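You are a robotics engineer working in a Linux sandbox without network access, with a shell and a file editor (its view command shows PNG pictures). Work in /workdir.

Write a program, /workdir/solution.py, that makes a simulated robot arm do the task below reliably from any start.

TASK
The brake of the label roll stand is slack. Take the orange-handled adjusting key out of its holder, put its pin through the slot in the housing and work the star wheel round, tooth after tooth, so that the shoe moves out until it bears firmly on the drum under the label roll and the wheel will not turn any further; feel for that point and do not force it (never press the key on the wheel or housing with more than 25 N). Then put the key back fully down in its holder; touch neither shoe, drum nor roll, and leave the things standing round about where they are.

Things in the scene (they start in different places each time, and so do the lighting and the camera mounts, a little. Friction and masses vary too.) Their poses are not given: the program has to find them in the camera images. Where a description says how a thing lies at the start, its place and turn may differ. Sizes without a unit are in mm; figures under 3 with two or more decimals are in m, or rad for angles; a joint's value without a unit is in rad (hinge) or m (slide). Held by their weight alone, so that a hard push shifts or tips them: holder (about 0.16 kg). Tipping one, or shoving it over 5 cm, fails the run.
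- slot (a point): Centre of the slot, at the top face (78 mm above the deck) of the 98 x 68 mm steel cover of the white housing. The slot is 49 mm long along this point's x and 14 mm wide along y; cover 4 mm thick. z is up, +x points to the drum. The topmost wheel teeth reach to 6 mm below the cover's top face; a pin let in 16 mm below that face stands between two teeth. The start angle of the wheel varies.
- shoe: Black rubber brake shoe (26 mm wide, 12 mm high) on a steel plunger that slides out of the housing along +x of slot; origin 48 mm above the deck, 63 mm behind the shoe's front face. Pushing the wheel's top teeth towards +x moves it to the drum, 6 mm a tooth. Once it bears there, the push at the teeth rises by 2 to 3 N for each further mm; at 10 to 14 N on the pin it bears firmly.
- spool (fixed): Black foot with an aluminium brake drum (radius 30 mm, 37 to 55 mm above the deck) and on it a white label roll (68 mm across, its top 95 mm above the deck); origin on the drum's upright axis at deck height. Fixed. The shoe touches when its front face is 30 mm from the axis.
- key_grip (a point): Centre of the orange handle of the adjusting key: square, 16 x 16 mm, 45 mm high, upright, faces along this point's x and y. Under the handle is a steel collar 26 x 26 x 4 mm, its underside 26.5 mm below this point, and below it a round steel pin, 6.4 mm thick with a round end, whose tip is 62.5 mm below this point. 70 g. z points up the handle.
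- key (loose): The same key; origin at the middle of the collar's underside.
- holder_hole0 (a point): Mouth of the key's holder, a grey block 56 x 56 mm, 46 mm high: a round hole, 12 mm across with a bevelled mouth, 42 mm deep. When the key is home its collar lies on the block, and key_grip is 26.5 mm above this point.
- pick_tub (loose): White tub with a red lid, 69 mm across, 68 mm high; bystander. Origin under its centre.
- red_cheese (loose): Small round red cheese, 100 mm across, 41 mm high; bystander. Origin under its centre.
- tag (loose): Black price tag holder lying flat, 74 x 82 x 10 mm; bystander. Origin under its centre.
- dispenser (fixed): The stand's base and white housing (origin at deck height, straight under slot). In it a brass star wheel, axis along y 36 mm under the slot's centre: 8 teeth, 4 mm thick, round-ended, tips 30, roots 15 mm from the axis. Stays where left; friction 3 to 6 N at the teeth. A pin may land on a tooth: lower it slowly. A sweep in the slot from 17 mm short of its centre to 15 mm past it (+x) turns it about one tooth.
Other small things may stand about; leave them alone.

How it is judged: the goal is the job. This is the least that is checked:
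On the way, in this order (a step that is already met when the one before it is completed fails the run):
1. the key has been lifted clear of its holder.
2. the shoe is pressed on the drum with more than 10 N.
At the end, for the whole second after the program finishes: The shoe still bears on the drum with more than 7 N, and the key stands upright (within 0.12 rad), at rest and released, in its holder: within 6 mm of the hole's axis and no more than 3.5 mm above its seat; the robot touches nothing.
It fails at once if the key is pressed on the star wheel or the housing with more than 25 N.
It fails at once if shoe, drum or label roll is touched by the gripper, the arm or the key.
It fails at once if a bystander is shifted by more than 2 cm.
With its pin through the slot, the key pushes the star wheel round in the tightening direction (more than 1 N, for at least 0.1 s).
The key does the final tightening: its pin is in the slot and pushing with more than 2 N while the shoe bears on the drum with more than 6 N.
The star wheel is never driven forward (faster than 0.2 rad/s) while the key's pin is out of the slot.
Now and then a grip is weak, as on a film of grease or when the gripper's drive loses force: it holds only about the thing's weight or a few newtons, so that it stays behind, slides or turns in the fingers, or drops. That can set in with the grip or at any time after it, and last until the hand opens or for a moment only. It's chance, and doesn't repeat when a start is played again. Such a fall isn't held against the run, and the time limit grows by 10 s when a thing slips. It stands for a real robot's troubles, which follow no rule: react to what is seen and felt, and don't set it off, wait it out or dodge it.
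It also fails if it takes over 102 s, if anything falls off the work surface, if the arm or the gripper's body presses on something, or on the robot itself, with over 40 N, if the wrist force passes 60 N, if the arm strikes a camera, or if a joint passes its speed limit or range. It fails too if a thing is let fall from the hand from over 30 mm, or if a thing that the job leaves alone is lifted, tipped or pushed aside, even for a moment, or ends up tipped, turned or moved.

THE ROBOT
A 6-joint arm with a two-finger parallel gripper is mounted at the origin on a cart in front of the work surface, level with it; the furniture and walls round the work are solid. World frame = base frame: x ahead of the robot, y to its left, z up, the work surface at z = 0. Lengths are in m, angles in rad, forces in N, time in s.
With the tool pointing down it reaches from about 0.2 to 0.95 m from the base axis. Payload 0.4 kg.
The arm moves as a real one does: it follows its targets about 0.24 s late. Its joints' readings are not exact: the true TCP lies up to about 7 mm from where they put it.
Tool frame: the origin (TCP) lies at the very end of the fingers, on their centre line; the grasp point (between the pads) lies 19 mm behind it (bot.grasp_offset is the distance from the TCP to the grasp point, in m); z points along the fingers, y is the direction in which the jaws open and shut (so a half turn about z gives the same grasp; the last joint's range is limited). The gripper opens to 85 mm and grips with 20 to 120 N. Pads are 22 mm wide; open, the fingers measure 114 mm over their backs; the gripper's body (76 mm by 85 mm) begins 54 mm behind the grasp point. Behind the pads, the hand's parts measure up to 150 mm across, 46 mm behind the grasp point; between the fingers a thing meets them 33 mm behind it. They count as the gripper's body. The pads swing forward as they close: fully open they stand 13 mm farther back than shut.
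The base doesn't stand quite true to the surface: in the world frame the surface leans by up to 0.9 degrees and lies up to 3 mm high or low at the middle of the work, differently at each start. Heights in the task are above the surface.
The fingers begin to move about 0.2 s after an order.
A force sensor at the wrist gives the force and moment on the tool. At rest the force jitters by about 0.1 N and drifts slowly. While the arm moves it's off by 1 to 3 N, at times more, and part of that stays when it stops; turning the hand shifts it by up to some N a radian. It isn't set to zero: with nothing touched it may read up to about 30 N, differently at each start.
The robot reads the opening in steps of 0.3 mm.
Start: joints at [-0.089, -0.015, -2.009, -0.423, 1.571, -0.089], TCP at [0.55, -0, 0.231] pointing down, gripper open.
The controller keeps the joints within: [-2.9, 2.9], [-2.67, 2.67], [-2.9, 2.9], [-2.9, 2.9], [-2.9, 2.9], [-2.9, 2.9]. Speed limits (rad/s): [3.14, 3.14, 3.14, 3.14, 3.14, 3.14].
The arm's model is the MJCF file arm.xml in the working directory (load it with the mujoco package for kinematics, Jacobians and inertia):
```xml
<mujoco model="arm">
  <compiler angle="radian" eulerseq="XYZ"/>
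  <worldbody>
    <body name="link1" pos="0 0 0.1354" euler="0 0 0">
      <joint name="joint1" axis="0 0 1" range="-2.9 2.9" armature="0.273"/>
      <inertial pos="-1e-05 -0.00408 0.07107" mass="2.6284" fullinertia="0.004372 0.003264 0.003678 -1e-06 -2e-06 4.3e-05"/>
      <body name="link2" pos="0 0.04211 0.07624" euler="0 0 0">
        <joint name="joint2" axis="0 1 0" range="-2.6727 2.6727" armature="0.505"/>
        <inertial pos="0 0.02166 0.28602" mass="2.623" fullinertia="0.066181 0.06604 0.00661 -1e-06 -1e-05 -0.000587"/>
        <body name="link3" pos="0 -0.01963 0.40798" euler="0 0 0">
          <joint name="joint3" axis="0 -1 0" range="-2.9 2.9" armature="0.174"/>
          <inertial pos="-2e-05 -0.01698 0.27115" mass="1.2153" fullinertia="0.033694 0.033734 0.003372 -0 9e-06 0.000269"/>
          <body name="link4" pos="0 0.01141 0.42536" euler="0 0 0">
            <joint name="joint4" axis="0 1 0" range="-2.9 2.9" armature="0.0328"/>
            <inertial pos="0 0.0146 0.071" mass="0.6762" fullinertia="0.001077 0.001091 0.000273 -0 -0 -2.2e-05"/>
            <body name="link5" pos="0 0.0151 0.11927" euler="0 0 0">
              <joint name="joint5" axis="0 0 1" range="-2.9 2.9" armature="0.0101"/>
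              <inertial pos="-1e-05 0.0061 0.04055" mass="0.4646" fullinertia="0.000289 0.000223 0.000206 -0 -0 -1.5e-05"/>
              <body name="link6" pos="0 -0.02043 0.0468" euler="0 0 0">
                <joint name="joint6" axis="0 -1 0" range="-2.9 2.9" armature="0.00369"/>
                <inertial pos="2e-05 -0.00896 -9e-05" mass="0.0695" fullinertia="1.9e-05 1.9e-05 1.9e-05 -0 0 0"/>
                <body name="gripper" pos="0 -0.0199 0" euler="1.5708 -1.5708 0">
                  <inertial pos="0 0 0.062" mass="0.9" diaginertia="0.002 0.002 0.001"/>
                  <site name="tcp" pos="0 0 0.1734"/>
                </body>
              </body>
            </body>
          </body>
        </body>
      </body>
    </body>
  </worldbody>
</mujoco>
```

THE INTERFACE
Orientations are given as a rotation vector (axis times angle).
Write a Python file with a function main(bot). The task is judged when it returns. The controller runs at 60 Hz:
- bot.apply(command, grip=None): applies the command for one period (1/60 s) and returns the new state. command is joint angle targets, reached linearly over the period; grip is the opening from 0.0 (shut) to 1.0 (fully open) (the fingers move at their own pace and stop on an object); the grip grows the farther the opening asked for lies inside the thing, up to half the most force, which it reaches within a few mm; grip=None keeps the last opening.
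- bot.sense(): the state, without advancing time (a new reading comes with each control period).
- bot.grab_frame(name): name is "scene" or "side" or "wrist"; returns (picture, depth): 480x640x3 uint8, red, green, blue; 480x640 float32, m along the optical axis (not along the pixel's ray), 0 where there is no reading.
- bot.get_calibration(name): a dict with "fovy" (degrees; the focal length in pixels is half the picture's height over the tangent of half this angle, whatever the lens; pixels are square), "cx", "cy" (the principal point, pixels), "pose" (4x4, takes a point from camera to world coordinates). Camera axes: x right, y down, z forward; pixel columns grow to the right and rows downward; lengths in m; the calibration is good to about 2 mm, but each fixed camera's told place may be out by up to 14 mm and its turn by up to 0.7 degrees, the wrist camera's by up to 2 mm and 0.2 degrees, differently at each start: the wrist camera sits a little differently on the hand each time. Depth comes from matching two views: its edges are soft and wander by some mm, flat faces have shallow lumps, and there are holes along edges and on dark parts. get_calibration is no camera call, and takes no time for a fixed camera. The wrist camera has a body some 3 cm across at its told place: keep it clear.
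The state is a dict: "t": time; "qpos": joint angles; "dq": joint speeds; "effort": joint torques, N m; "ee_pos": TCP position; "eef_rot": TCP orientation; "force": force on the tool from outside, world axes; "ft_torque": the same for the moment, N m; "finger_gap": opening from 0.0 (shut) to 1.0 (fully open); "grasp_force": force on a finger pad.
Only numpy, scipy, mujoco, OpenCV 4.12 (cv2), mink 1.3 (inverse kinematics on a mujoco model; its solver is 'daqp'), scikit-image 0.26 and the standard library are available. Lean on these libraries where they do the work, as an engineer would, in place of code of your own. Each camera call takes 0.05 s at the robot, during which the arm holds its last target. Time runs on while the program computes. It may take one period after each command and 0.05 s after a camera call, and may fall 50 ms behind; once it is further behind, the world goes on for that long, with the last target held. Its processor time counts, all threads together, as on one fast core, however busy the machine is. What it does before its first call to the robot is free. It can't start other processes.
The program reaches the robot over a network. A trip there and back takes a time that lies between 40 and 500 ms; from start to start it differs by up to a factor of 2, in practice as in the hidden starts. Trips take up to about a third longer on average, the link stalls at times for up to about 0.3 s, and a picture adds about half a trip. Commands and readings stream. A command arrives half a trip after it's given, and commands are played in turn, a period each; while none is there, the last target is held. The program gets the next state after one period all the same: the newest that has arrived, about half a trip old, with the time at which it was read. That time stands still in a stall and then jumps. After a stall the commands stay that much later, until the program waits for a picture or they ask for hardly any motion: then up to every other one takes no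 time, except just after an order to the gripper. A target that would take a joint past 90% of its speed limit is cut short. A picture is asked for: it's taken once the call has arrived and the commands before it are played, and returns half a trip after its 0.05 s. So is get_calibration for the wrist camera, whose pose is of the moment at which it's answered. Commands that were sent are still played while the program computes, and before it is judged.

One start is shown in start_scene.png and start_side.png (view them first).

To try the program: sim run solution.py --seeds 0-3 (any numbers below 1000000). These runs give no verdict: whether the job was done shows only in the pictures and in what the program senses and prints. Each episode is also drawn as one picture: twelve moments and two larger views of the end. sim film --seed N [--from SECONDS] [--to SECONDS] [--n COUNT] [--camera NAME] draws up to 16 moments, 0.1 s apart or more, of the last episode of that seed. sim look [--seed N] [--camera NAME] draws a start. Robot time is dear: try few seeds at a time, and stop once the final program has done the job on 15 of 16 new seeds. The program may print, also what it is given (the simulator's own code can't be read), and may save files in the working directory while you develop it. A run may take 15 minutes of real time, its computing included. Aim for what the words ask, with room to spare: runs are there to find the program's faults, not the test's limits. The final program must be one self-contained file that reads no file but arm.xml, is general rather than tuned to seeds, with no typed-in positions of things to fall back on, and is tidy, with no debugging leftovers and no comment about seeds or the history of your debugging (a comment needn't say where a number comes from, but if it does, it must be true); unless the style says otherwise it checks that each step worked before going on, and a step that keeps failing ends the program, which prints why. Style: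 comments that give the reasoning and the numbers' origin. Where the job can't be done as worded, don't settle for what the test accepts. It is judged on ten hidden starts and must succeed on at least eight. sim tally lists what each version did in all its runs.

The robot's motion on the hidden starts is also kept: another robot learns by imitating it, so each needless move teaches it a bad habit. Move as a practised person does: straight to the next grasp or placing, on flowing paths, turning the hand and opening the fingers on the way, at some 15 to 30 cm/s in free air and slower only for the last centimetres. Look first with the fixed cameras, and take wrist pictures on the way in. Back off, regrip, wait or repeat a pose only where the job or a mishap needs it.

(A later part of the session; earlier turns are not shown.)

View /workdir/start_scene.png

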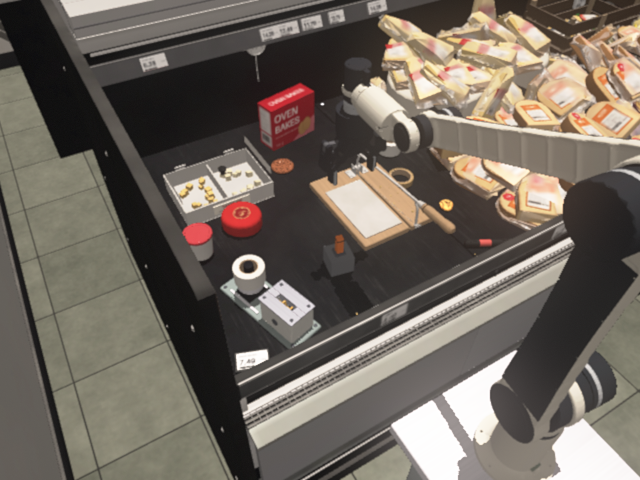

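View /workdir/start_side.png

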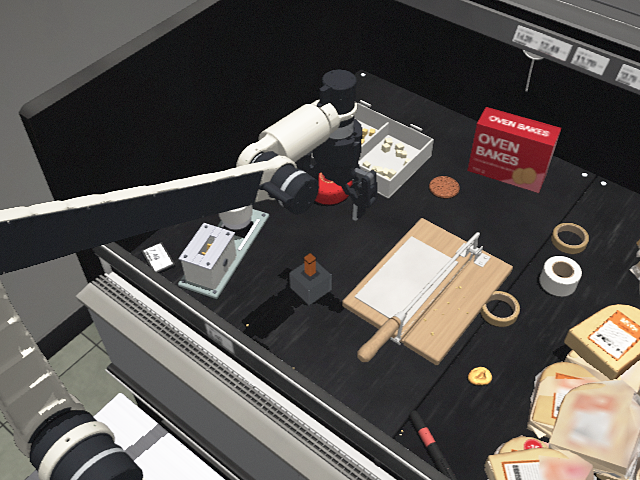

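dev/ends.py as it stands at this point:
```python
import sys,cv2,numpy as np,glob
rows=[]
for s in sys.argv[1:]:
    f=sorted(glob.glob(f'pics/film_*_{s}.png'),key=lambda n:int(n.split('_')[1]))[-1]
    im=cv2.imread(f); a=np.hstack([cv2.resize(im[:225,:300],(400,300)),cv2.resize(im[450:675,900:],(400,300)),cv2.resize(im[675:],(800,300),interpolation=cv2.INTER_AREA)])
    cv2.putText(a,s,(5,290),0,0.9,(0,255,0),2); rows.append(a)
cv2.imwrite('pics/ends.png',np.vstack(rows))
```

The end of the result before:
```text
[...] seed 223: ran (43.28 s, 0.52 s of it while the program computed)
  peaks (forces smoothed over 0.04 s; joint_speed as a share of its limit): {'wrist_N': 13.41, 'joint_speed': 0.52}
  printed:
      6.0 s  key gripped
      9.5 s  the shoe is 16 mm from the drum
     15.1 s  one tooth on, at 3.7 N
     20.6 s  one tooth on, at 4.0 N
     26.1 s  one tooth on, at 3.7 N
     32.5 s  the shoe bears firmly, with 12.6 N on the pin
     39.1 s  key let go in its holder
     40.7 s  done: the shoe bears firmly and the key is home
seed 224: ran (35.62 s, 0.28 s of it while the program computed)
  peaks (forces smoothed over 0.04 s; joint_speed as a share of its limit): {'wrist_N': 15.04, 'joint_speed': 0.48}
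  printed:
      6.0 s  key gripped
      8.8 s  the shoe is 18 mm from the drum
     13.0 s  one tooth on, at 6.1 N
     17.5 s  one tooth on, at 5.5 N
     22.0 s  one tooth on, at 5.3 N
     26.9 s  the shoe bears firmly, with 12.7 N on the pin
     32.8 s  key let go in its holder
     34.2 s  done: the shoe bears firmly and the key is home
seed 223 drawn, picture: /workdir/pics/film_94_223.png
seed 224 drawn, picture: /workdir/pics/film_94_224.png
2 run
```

```bash
cd /workdir && sim run solution.py --seeds 227-232 && python dev/ends.py 227 228 229 230 231 232
```

View /workdir/pics/ends.png

```text
seed 227: ran (40.74 s, 0.32 s of it while the program computed)
  peaks (forces smoothed over 0.04 s; joint_speed as a share of its limit): {'wrist_N': 15.04, 'joint_speed': 0.43}
  printed:
      5.9 s  key gripped
      8.8 s  the shoe is 19 mm from the drum
     14.5 s  one tooth on, at 3.9 N
     19.9 s  one tooth on, at 3.6 N
     25.1 s  one tooth on, at 3.8 N
     31.1 s  the shoe bears firmly, with 12.5 N on the pin
     37.6 s  key let go in its holder
     39.3 s  done: the shoe bears firmly and the key is home
seed 228: ran (37.76 s, 0.52 s of it while the program computed)
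  peaks (forces smoothed over 0.04 s; joint_speed as a share of its limit): {'wrist_N': 13.63, 'joint_speed': 0.43}
  printed:
      5.4 s  key gripped
      8.6 s  the shoe is 18 mm from the drum
     13.4 s  one tooth on, at 3.9 N
     17.9 s  one tooth on, at 4.3 N
     22.4 s  one tooth on, at 4.4 N
     27.7 s  the shoe bears firmly, with 12.5 N on the pin
     34.0 s  key let go in its holder
     35.5 s  done: the shoe bears firmly and the key is home
seed 229: ran (34.38 s, 0.33 s of it while the program computed)
  peaks (forces smoothed over 0.04 s; joint_speed as a share of its limit): {'wrist_N': 12.89, 'joint_speed': 0.49}
  printed:
      4.7 s  key gripped
      7.6 s  the shoe is 15 mm from the drum
     11.7 s  one tooth on, at 4.6 N
     15.8 s  one tooth on, at 4.1 N
     20.5 s  one tooth on, at 4.3 N
     25.8 s  the shoe bears firmly, with 12.5 N on the pin
     31.5 s  key let go in its holder
     33.0 s  done: the shoe bears firmly and the key is home
seed 230: ran (37.85 s, 0.39 s of it while the program computed)
  peaks (forces smoothed over 0.04 s; joint_speed as a share of its limit): {'wrist_N': 12.42, 'joint_speed': 0.42}
  printed:
      4.8 s  key gripped
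      7.5 s  the shoe is 15 mm from the drum
     11.9 s  one tooth on, at 4.7 N
     16.3 s  one tooth on, at 4.3 N
     20.9 s  one tooth on, at 4.1 N
     29.3 s  the shoe bears firmly, with 12.5 N on the pin
     35.0 s  key let go in its holder
     36.4 s  done: the shoe bears firmly and the key is home
seed 231: ran (35.88 s, 0.31 s of it while the program computed)
  peaks (forces smoothed over 0.04 s; joint_speed as a share of its limit): {'wrist_N': 12.83, 'joint_speed': 0.49}
  printed:
      5.3 s  key gripped
      8.2 s  the shoe is 13 mm from the drum
     14.5 s  one tooth on, at 4.1 N
     19.8 s  one tooth on, at 4.6 N
     26.8 s  the shoe bears firmly, with 12.5 N on the pin
     32.8 s  key let go in its holder
     34.4 s  done: the shoe bears firmly and the key is home
seed 232: ran (36.63 s, 0.26 s of it while the program computed)
  peaks (forces smoothed over 0.04 s; joint_speed as a share of its limit): {'wrist_N': 12.58, 'joint_speed': 0.52}
  printed:
      4.8 s  key gripped
      7.5 s  the shoe is 15 mm from the drum
     11.6 s  one tooth on, at 4.7 N
     15.9 s  one tooth on, at 3.9 N
     20.4 s  one tooth on, at 3.7 N
     28.4 s  the shoe bears firmly, with 12.6 N on the pin
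     33.8 s  key let go in its holder
     35.2 s  done: the shoe bears firmly and the key is home
seed 227 drawn, picture: /workdir/pics/film_100_227.png
seed 228 drawn, picture: /workdir/pics/film_100_228.png
seed 229 drawn, picture: /workdir/pics/film_100_229.png
seed 230 drawn, picture: /workdir/pics/film_100_230.png
seed 231 drawn, picture: /workdir/pics/film_100_231.png
seed 232 drawn, picture: /workdir/pics/film_100_232.png
6 run
```

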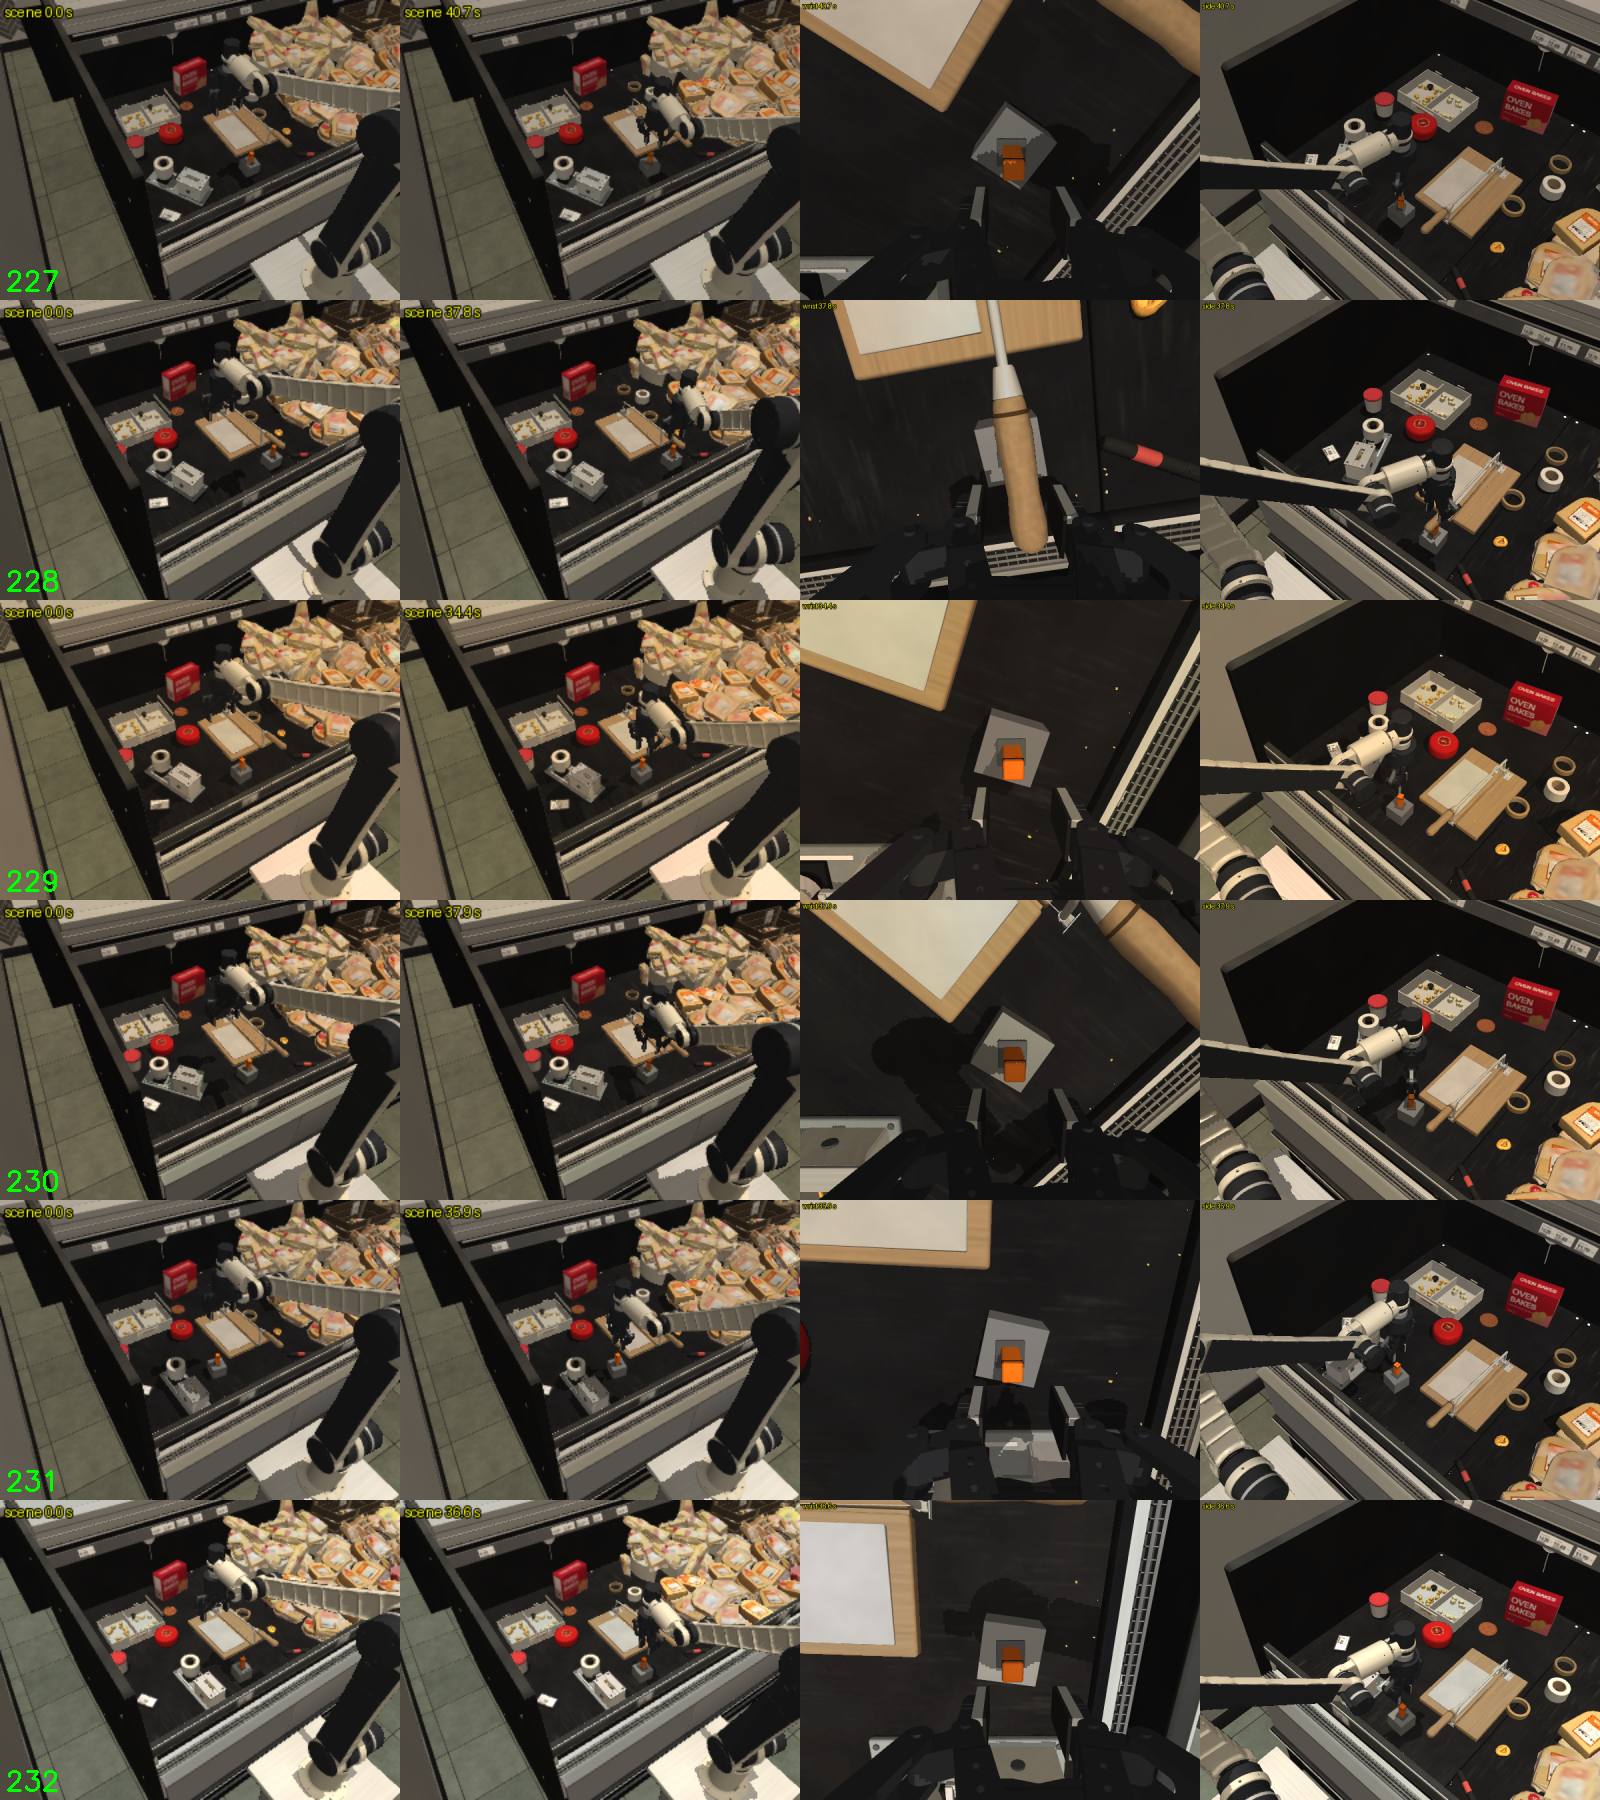

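```bash
cd /workdir && sim run solution.py --seeds 233-237 && python dev/ends.py 233 234 235 236 237
```

View /workdir/pics/ends.png

```text
seed 233: ran (41.65 s, 0.54 s of it while the program computed)
  peaks (forces smoothed over 0.04 s; joint_speed as a share of its limit): {'wrist_N': 13.8, 'joint_speed': 0.5}
  printed:
      5.6 s  key gripped
      5.8 s  mishap: the grip has fallen to 30 N
      8.7 s  key gripped
      8.8 s  mishap: the grip has fallen to 31 N
     11.8 s  key gripped
     14.6 s  the shoe is 15 mm from the drum
     20.2 s  one tooth on, at 4.4 N
     25.5 s  one tooth on, at 3.8 N
     32.4 s  the shoe bears firmly, with 12.5 N on the pin
     38.5 s  key let go in its holder
     40.2 s  done: the shoe bears firmly and the key is home
seed 234: ran (37.53 s, 0.32 s of it while the program computed)
  peaks (forces smoothed over 0.04 s; joint_speed as a share of its limit): {'wrist_N': 12.78, 'joint_speed': 0.48}
  printed:
      5.0 s  key gripped
      7.8 s  the shoe is 16 mm from the drum
     12.4 s  one tooth on, at 4.5 N
     17.0 s  one tooth on, at 4.2 N
     22.0 s  one tooth on, at 4.3 N
     28.9 s  the shoe bears firmly, with 12.5 N on the pin
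     34.5 s  key let go in its holder
     36.1 s  done: the shoe bears firmly and the key is home
seed 235: ran (36.5 s, 0.64 s of it while the program computed)
  peaks (forces smoothed over 0.04 s; joint_speed as a share of its limit): {'wrist_N': 14.76, 'joint_speed': 0.28}
  printed:
      6.0 s  key gripped
      8.6 s  the shoe is 16 mm from the drum
     12.8 s  one tooth on, at 3.9 N
     17.4 s  one tooth on, at 3.8 N
     21.9 s  one tooth on, at 4.3 N
     27.6 s  the shoe bears firmly, with 12.7 N on the pin
     33.5 s  key let go in its holder
     35.1 s  done: the shoe bears firmly and the key is home
seed 236: ran (41.15 s, 0.42 s of it while the program computed)
  peaks (forces smoothed over 0.04 s; joint_speed as a share of its limit): {'wrist_N': 12.08, 'joint_speed': 0.33}
  printed:
      5.8 s  key gripped
      8.6 s  the shoe is 17 mm from the drum
     13.8 s  one tooth on, at 3.9 N
     19.1 s  one tooth on, at 4.1 N
     24.1 s  one tooth on, at 4.2 N
     31.9 s  the shoe bears firmly, with 12.5 N on the pin
     38.1 s  key let go in its holder
     39.7 s  done: the shoe bears firmly and the key is home
seed 237: ran (36.7 s, 0.26 s of it while the program computed)
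  peaks (forces smoothed over 0.04 s; joint_speed as a share of its limit): {'wrist_N': 14.27, 'joint_speed': 0.36}
  printed:
      4.8 s  key gripped
      7.3 s  the shoe is 18 mm from the drum
     12.6 s  one tooth on, at 3.9 N
     17.2 s  one tooth on, at 4.5 N
     22.1 s  one tooth on, at 4.1 N
     27.8 s  the shoe bears firmly, with 12.7 N on the pin
     33.8 s  key let go in its holder
     35.3 s  done: the shoe bears firmly and the key is home
seed 233 drawn, picture: /workdir/pics/film_105_233.png
seed 234 drawn, picture: /workdir/pics/film_105_234.png
seed 235 drawn, picture: /workdir/pics/film_105_235.png
seed 236 drawn, picture: /workdir/pics/film_105_236.png
seed 237 drawn, picture: /workdir/pics/film_105_237.png
5 run
```

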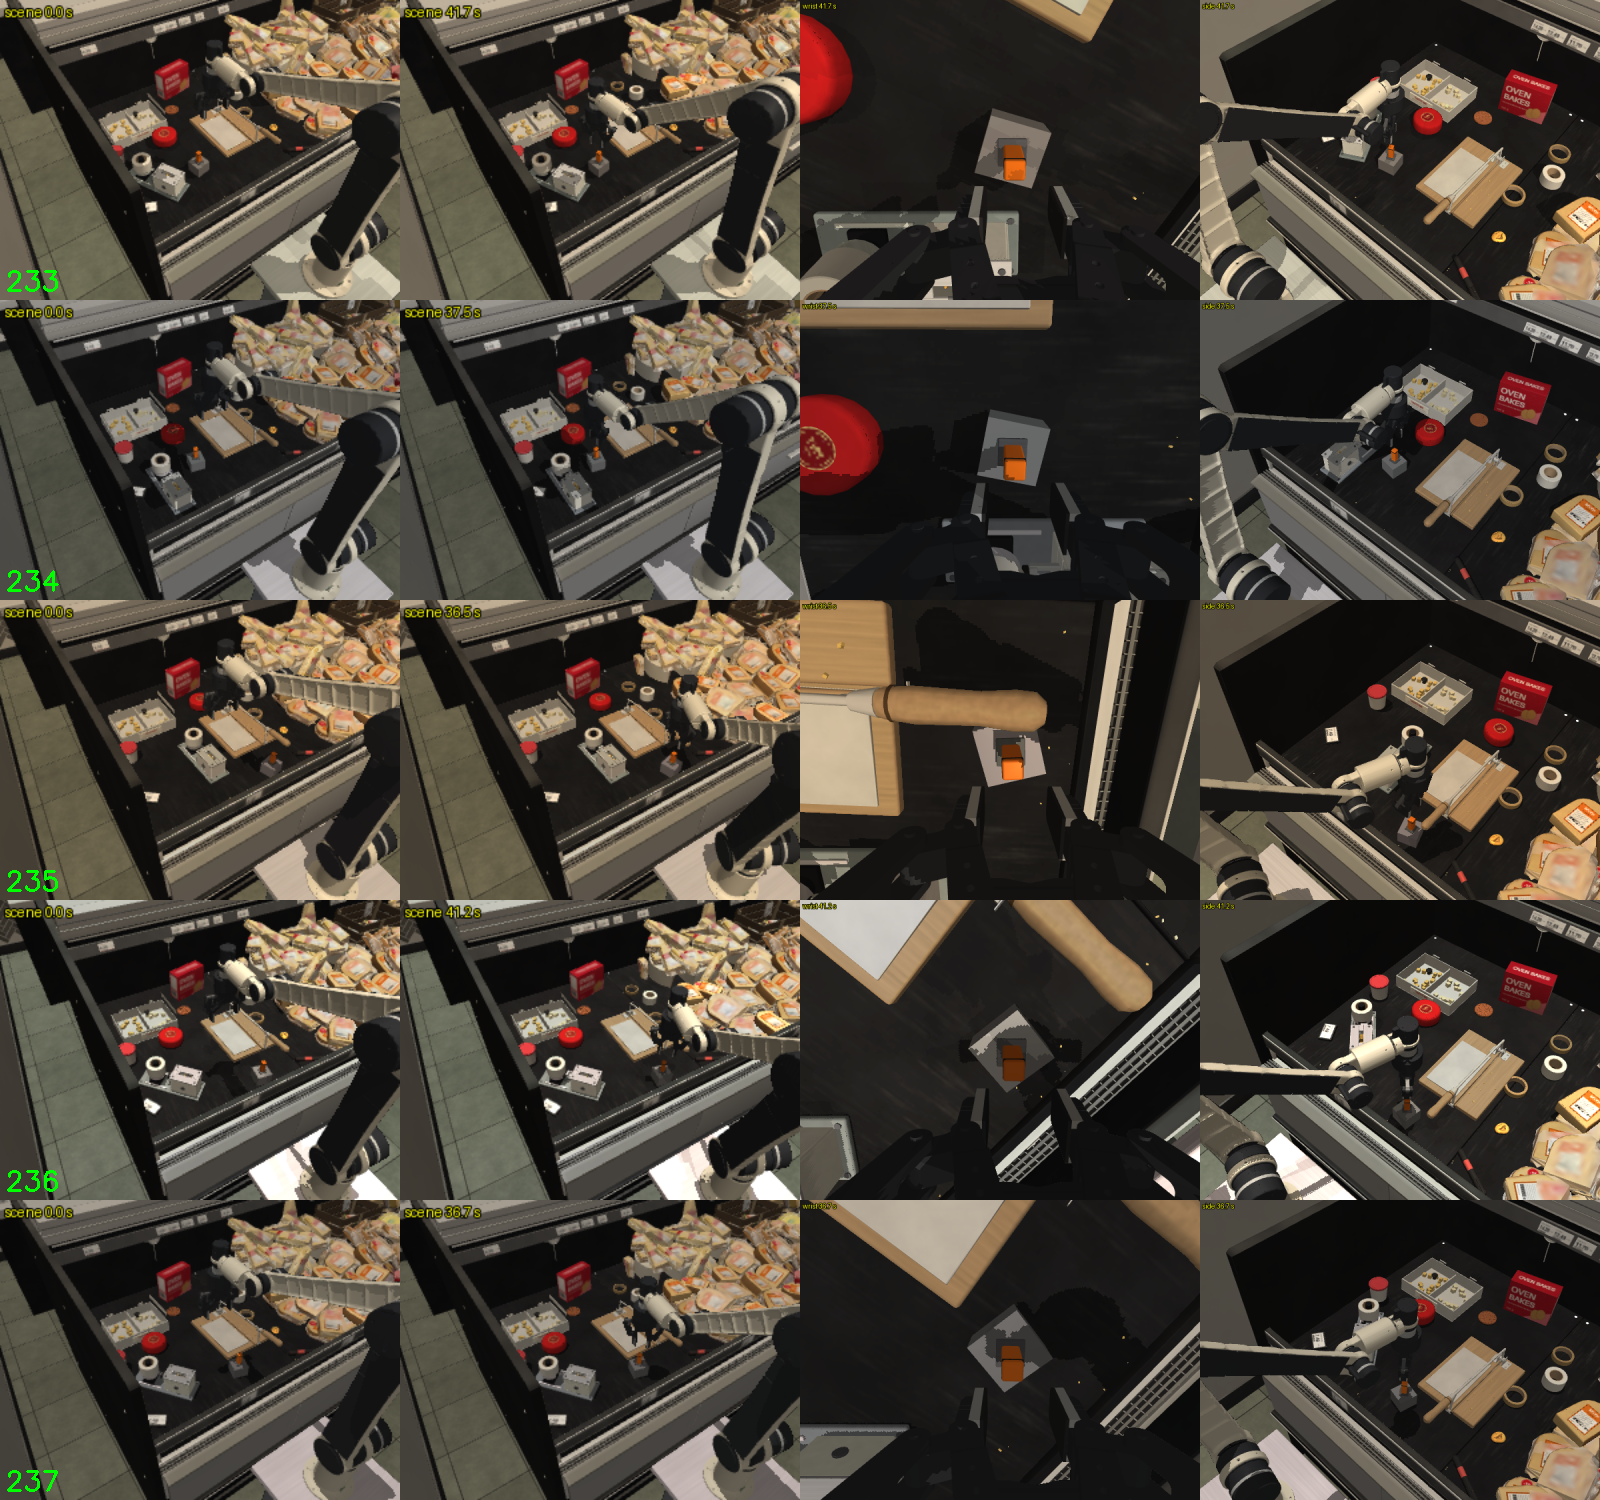

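```bash
cd /workdir && sim run solution.py --seeds 238-242 && python dev/ends.py 238 239 240 241 242
```

View /workdir/pics/ends.png

```text
seed 238: ran (41.43 s, 0.58 s of it while the program computed)
  peaks (forces smoothed over 0.04 s; joint_speed as a share of its limit): {'wrist_N': 15.32, 'joint_speed': 0.53}
  printed:
      6.9 s  key gripped
      7.0 s  mishap: the grip has fallen to 25 N
      9.8 s  key gripped
     12.9 s  the shoe is 16 mm from the drum
     19.7 s  one tooth on, at 4.3 N
     25.0 s  one tooth on, at 4.4 N
     30.8 s  the shoe bears firmly, with 12.6 N on the pin
     38.4 s  key let go in its holder
     40.0 s  done: the shoe bears firmly and the key is home
seed 239: ran (33.27 s, 0.42 s of it while the program computed)
  peaks (forces smoothed over 0.04 s; joint_speed as a share of its limit): {'wrist_N': 15.56, 'joint_speed': 0.52}
  printed:
      4.9 s  key gripped
      5.1 s  mishap: the grip has fallen to 25 N
      7.6 s  key gripped
     10.4 s  the shoe is 14 mm from the drum
     15.4 s  one tooth on, at 4.2 N
     19.7 s  one tooth on, at 4.0 N
     25.1 s  the shoe bears firmly, with 12.6 N on the pin
     30.4 s  key let go in its holder
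     31.9 s  done: the shoe bears firmly and the key is home
seed 240: ran (32.64 s, 0.33 s of it while the program computed)
  peaks (forces smoothed over 0.04 s; joint_speed as a share of its limit): {'wrist_N': 12.71, 'joint_speed': 0.48}
  printed:
      5.3 s  key gripped
      7.6 s  the shoe is 14 mm from the drum
     13.0 s  one tooth on, at 4.6 N
     17.6 s  one tooth on, at 4.6 N
     24.4 s  the shoe bears firmly, with 12.5 N on the pin
     29.7 s  key let go in its holder
     31.2 s  done: the shoe bears firmly and the key is home
seed 241: ran (31.75 s, 0.57 s of it while the program computed)
  peaks (forces smoothed over 0.04 s; joint_speed as a share of its limit): {'wrist_N': 13.25, 'joint_speed': 0.5}
  printed:
      5.2 s  key gripped
      8.6 s  the shoe is 14 mm from the drum
     12.9 s  one tooth on, at 4.4 N
     16.9 s  one tooth on, at 4.6 N
     23.0 s  the shoe bears firmly, with 12.6 N on the pin
     28.9 s  key let go in its holder
     30.4 s  done: the shoe bears firmly and the key is home
seed 242: ran (34.56 s, 0.35 s of it while the program computed)
  peaks (forces smoothed over 0.04 s; joint_speed as a share of its limit): {'wrist_N': 12.93, 'joint_speed': 0.39}
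  printed:
      5.8 s  key gripped
      8.5 s  the shoe is 15 mm from the drum
     14.8 s  one tooth on, at 4.3 N
     19.8 s  one tooth on, at 4.5 N
     25.4 s  the shoe bears firmly, with 12.5 N on the pin
     31.5 s  key let go in its holder
     33.1 s  done: the shoe bears firmly and the key is home
seed 238 drawn, picture: /workdir/pics/film_110_238.png
seed 239 drawn, picture: /workdir/pics/film_110_239.png
seed 240 drawn, picture: /workdir/pics/film_110_240.png
seed 241 drawn, picture: /workdir/pics/film_110_241.png
seed 242 drawn, picture: /workdir/pics/film_110_242.png
5 run
```

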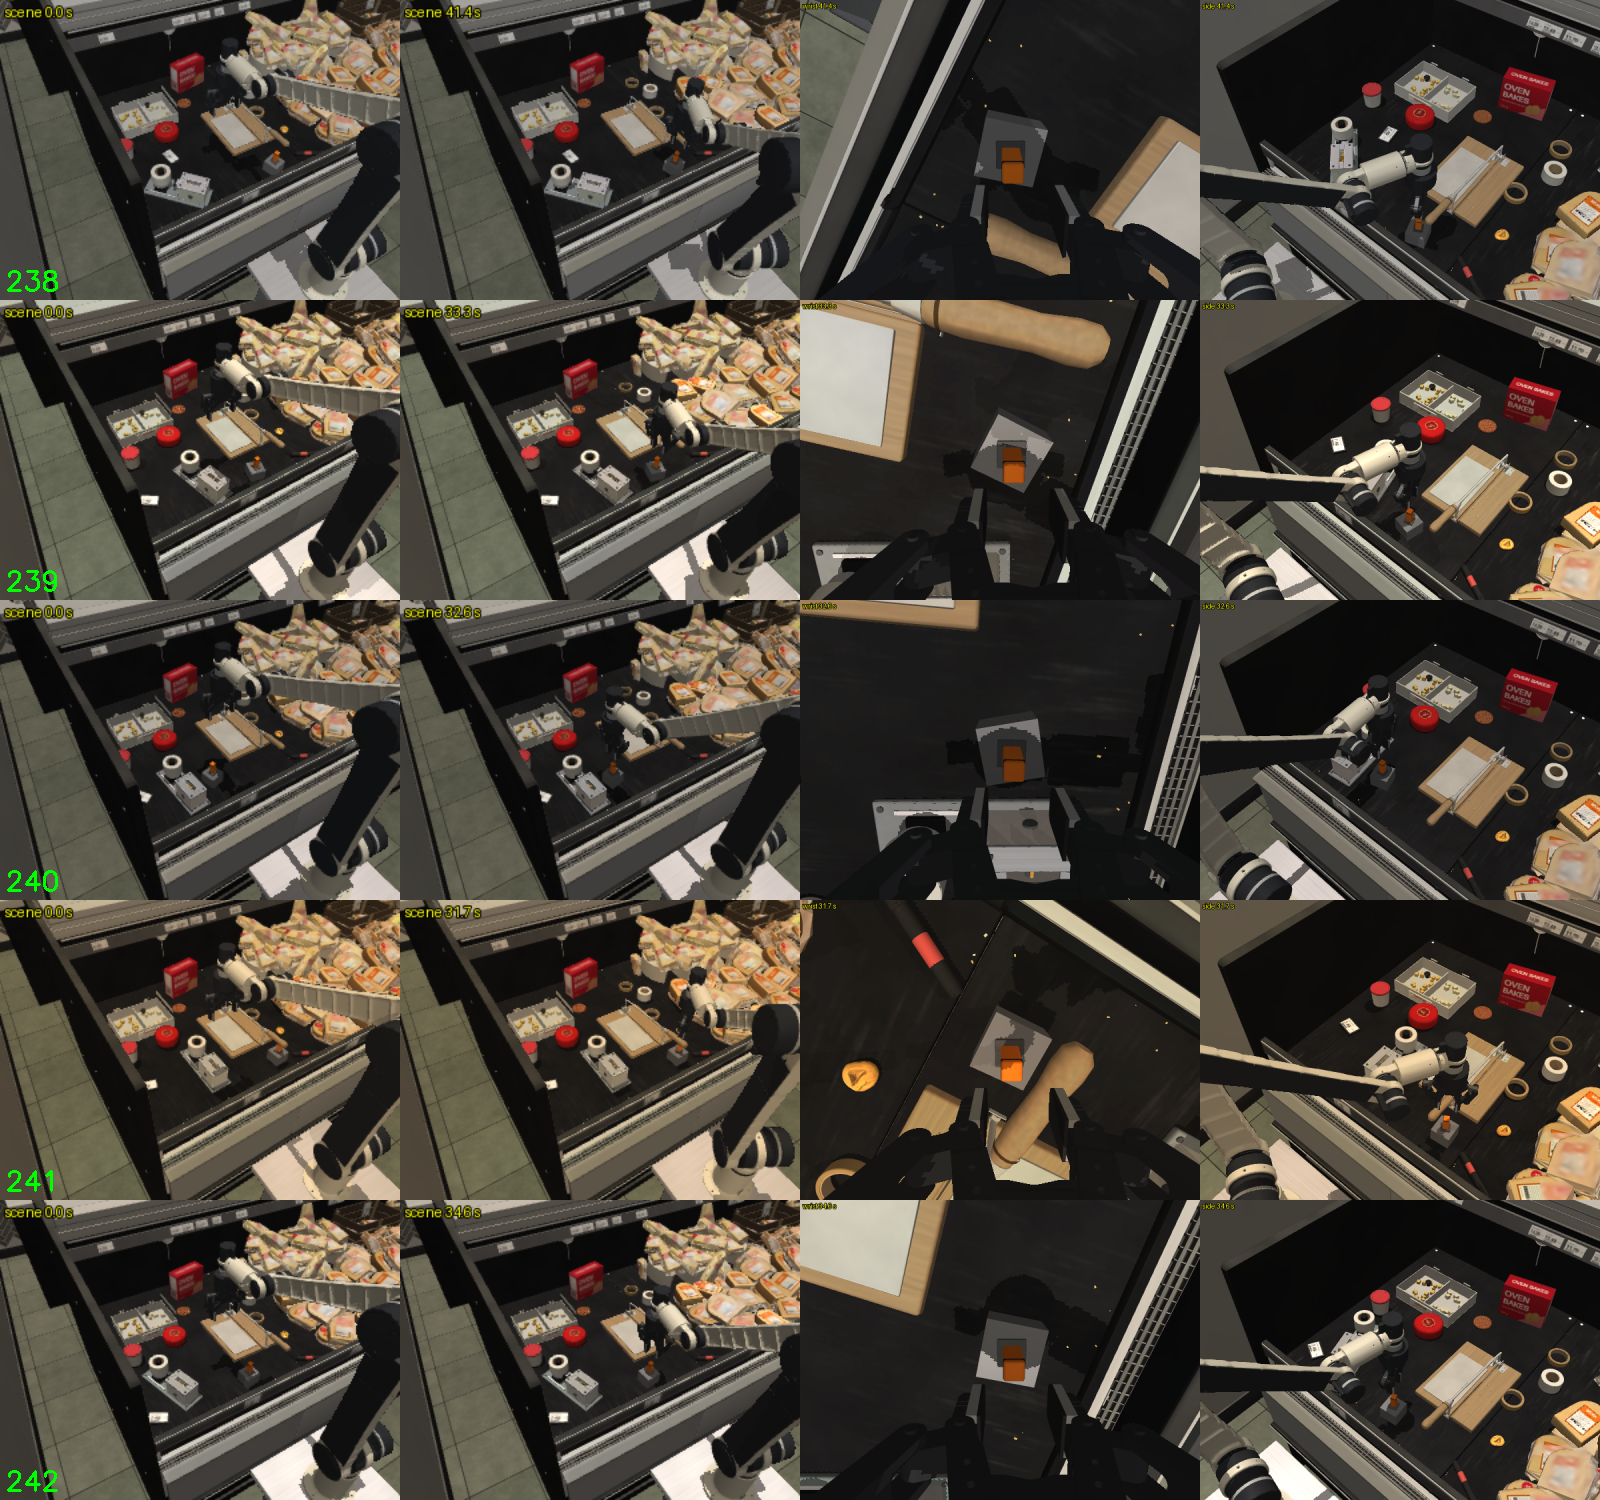

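```bash
cd /workdir && md5sum solution.py && sim tally | tail -45; grep -n -i "seed\|debug\|DBG\|open(" solution.py; wc -l solution.py
```

```text
568ac924ecc03bbd0ed64b0528149500  solution.py
version 1, dev/cap.py: 4 runs, on seeds 0-3; peak wrist force 0 N, highest fall 0 mm, largest shift of a thing to be left alone 0 mm
version 2, dev/explore.py: 2 runs, on seeds 1,3; peak wrist force 3 N, highest fall 0 mm, largest shift of a thing to be left alone 0 mm
version 3, dev/run.py: 1 runs, on seeds 3; peak wrist force 23 N, highest fall 0 mm, largest shift of a thing to be left alone 0 mm
version 4, dev/run.py: 14 runs, on seeds 1,4-5,10-15,219-220,224; peak wrist force 19 N, highest fall 0 mm, largest shift of a thing to be left alone 0 mm
version 5, dev/fault.py: 15 runs, on seeds 5-8,14-18; peak wrist force 21 N, highest fall 96 mm, largest shift of a thing to be left alone 0 mm
version 6, dev/verify.py: 1 runs, on seeds 13; peak wrist force 15 N, highest fall 0 mm, largest shift of a thing to be left alone 0 mm
version 7, dev/verify.py: 1 runs, on seeds 13; peak wrist force 14 N, highest fall 0 mm, largest shift of a thing to be left alone 0 mm
version 8, dev/cap.py: 24 runs, on seeds 100-123; peak wrist force 0 N, highest fall 0 mm, largest shift of a thing to be left alone 0 mm
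version 9, solution.py: 10 runs, on seeds 200-209; peak wrist force 16 N, highest fall 0 mm, largest shift of a thing to be left alone 0 mm
version 10, solution.py: 12 runs, on seeds 209-220; peak wrist force 17 N, highest fall 0 mm, largest shift of a thing to be left alone 0 mm
version 11, solution.py: 8 runs, on seeds 219-226; peak wrist force 14 N, highest fall 0 mm, largest shift of a thing to be left alone 0 mm
version 12, solution.py as it stands: 18 runs, on seeds 223-224,227-242; peak wrist force 16 N, highest fall 0 mm, largest shift of a thing to be left alone 0 mm
1266 solution.py
```

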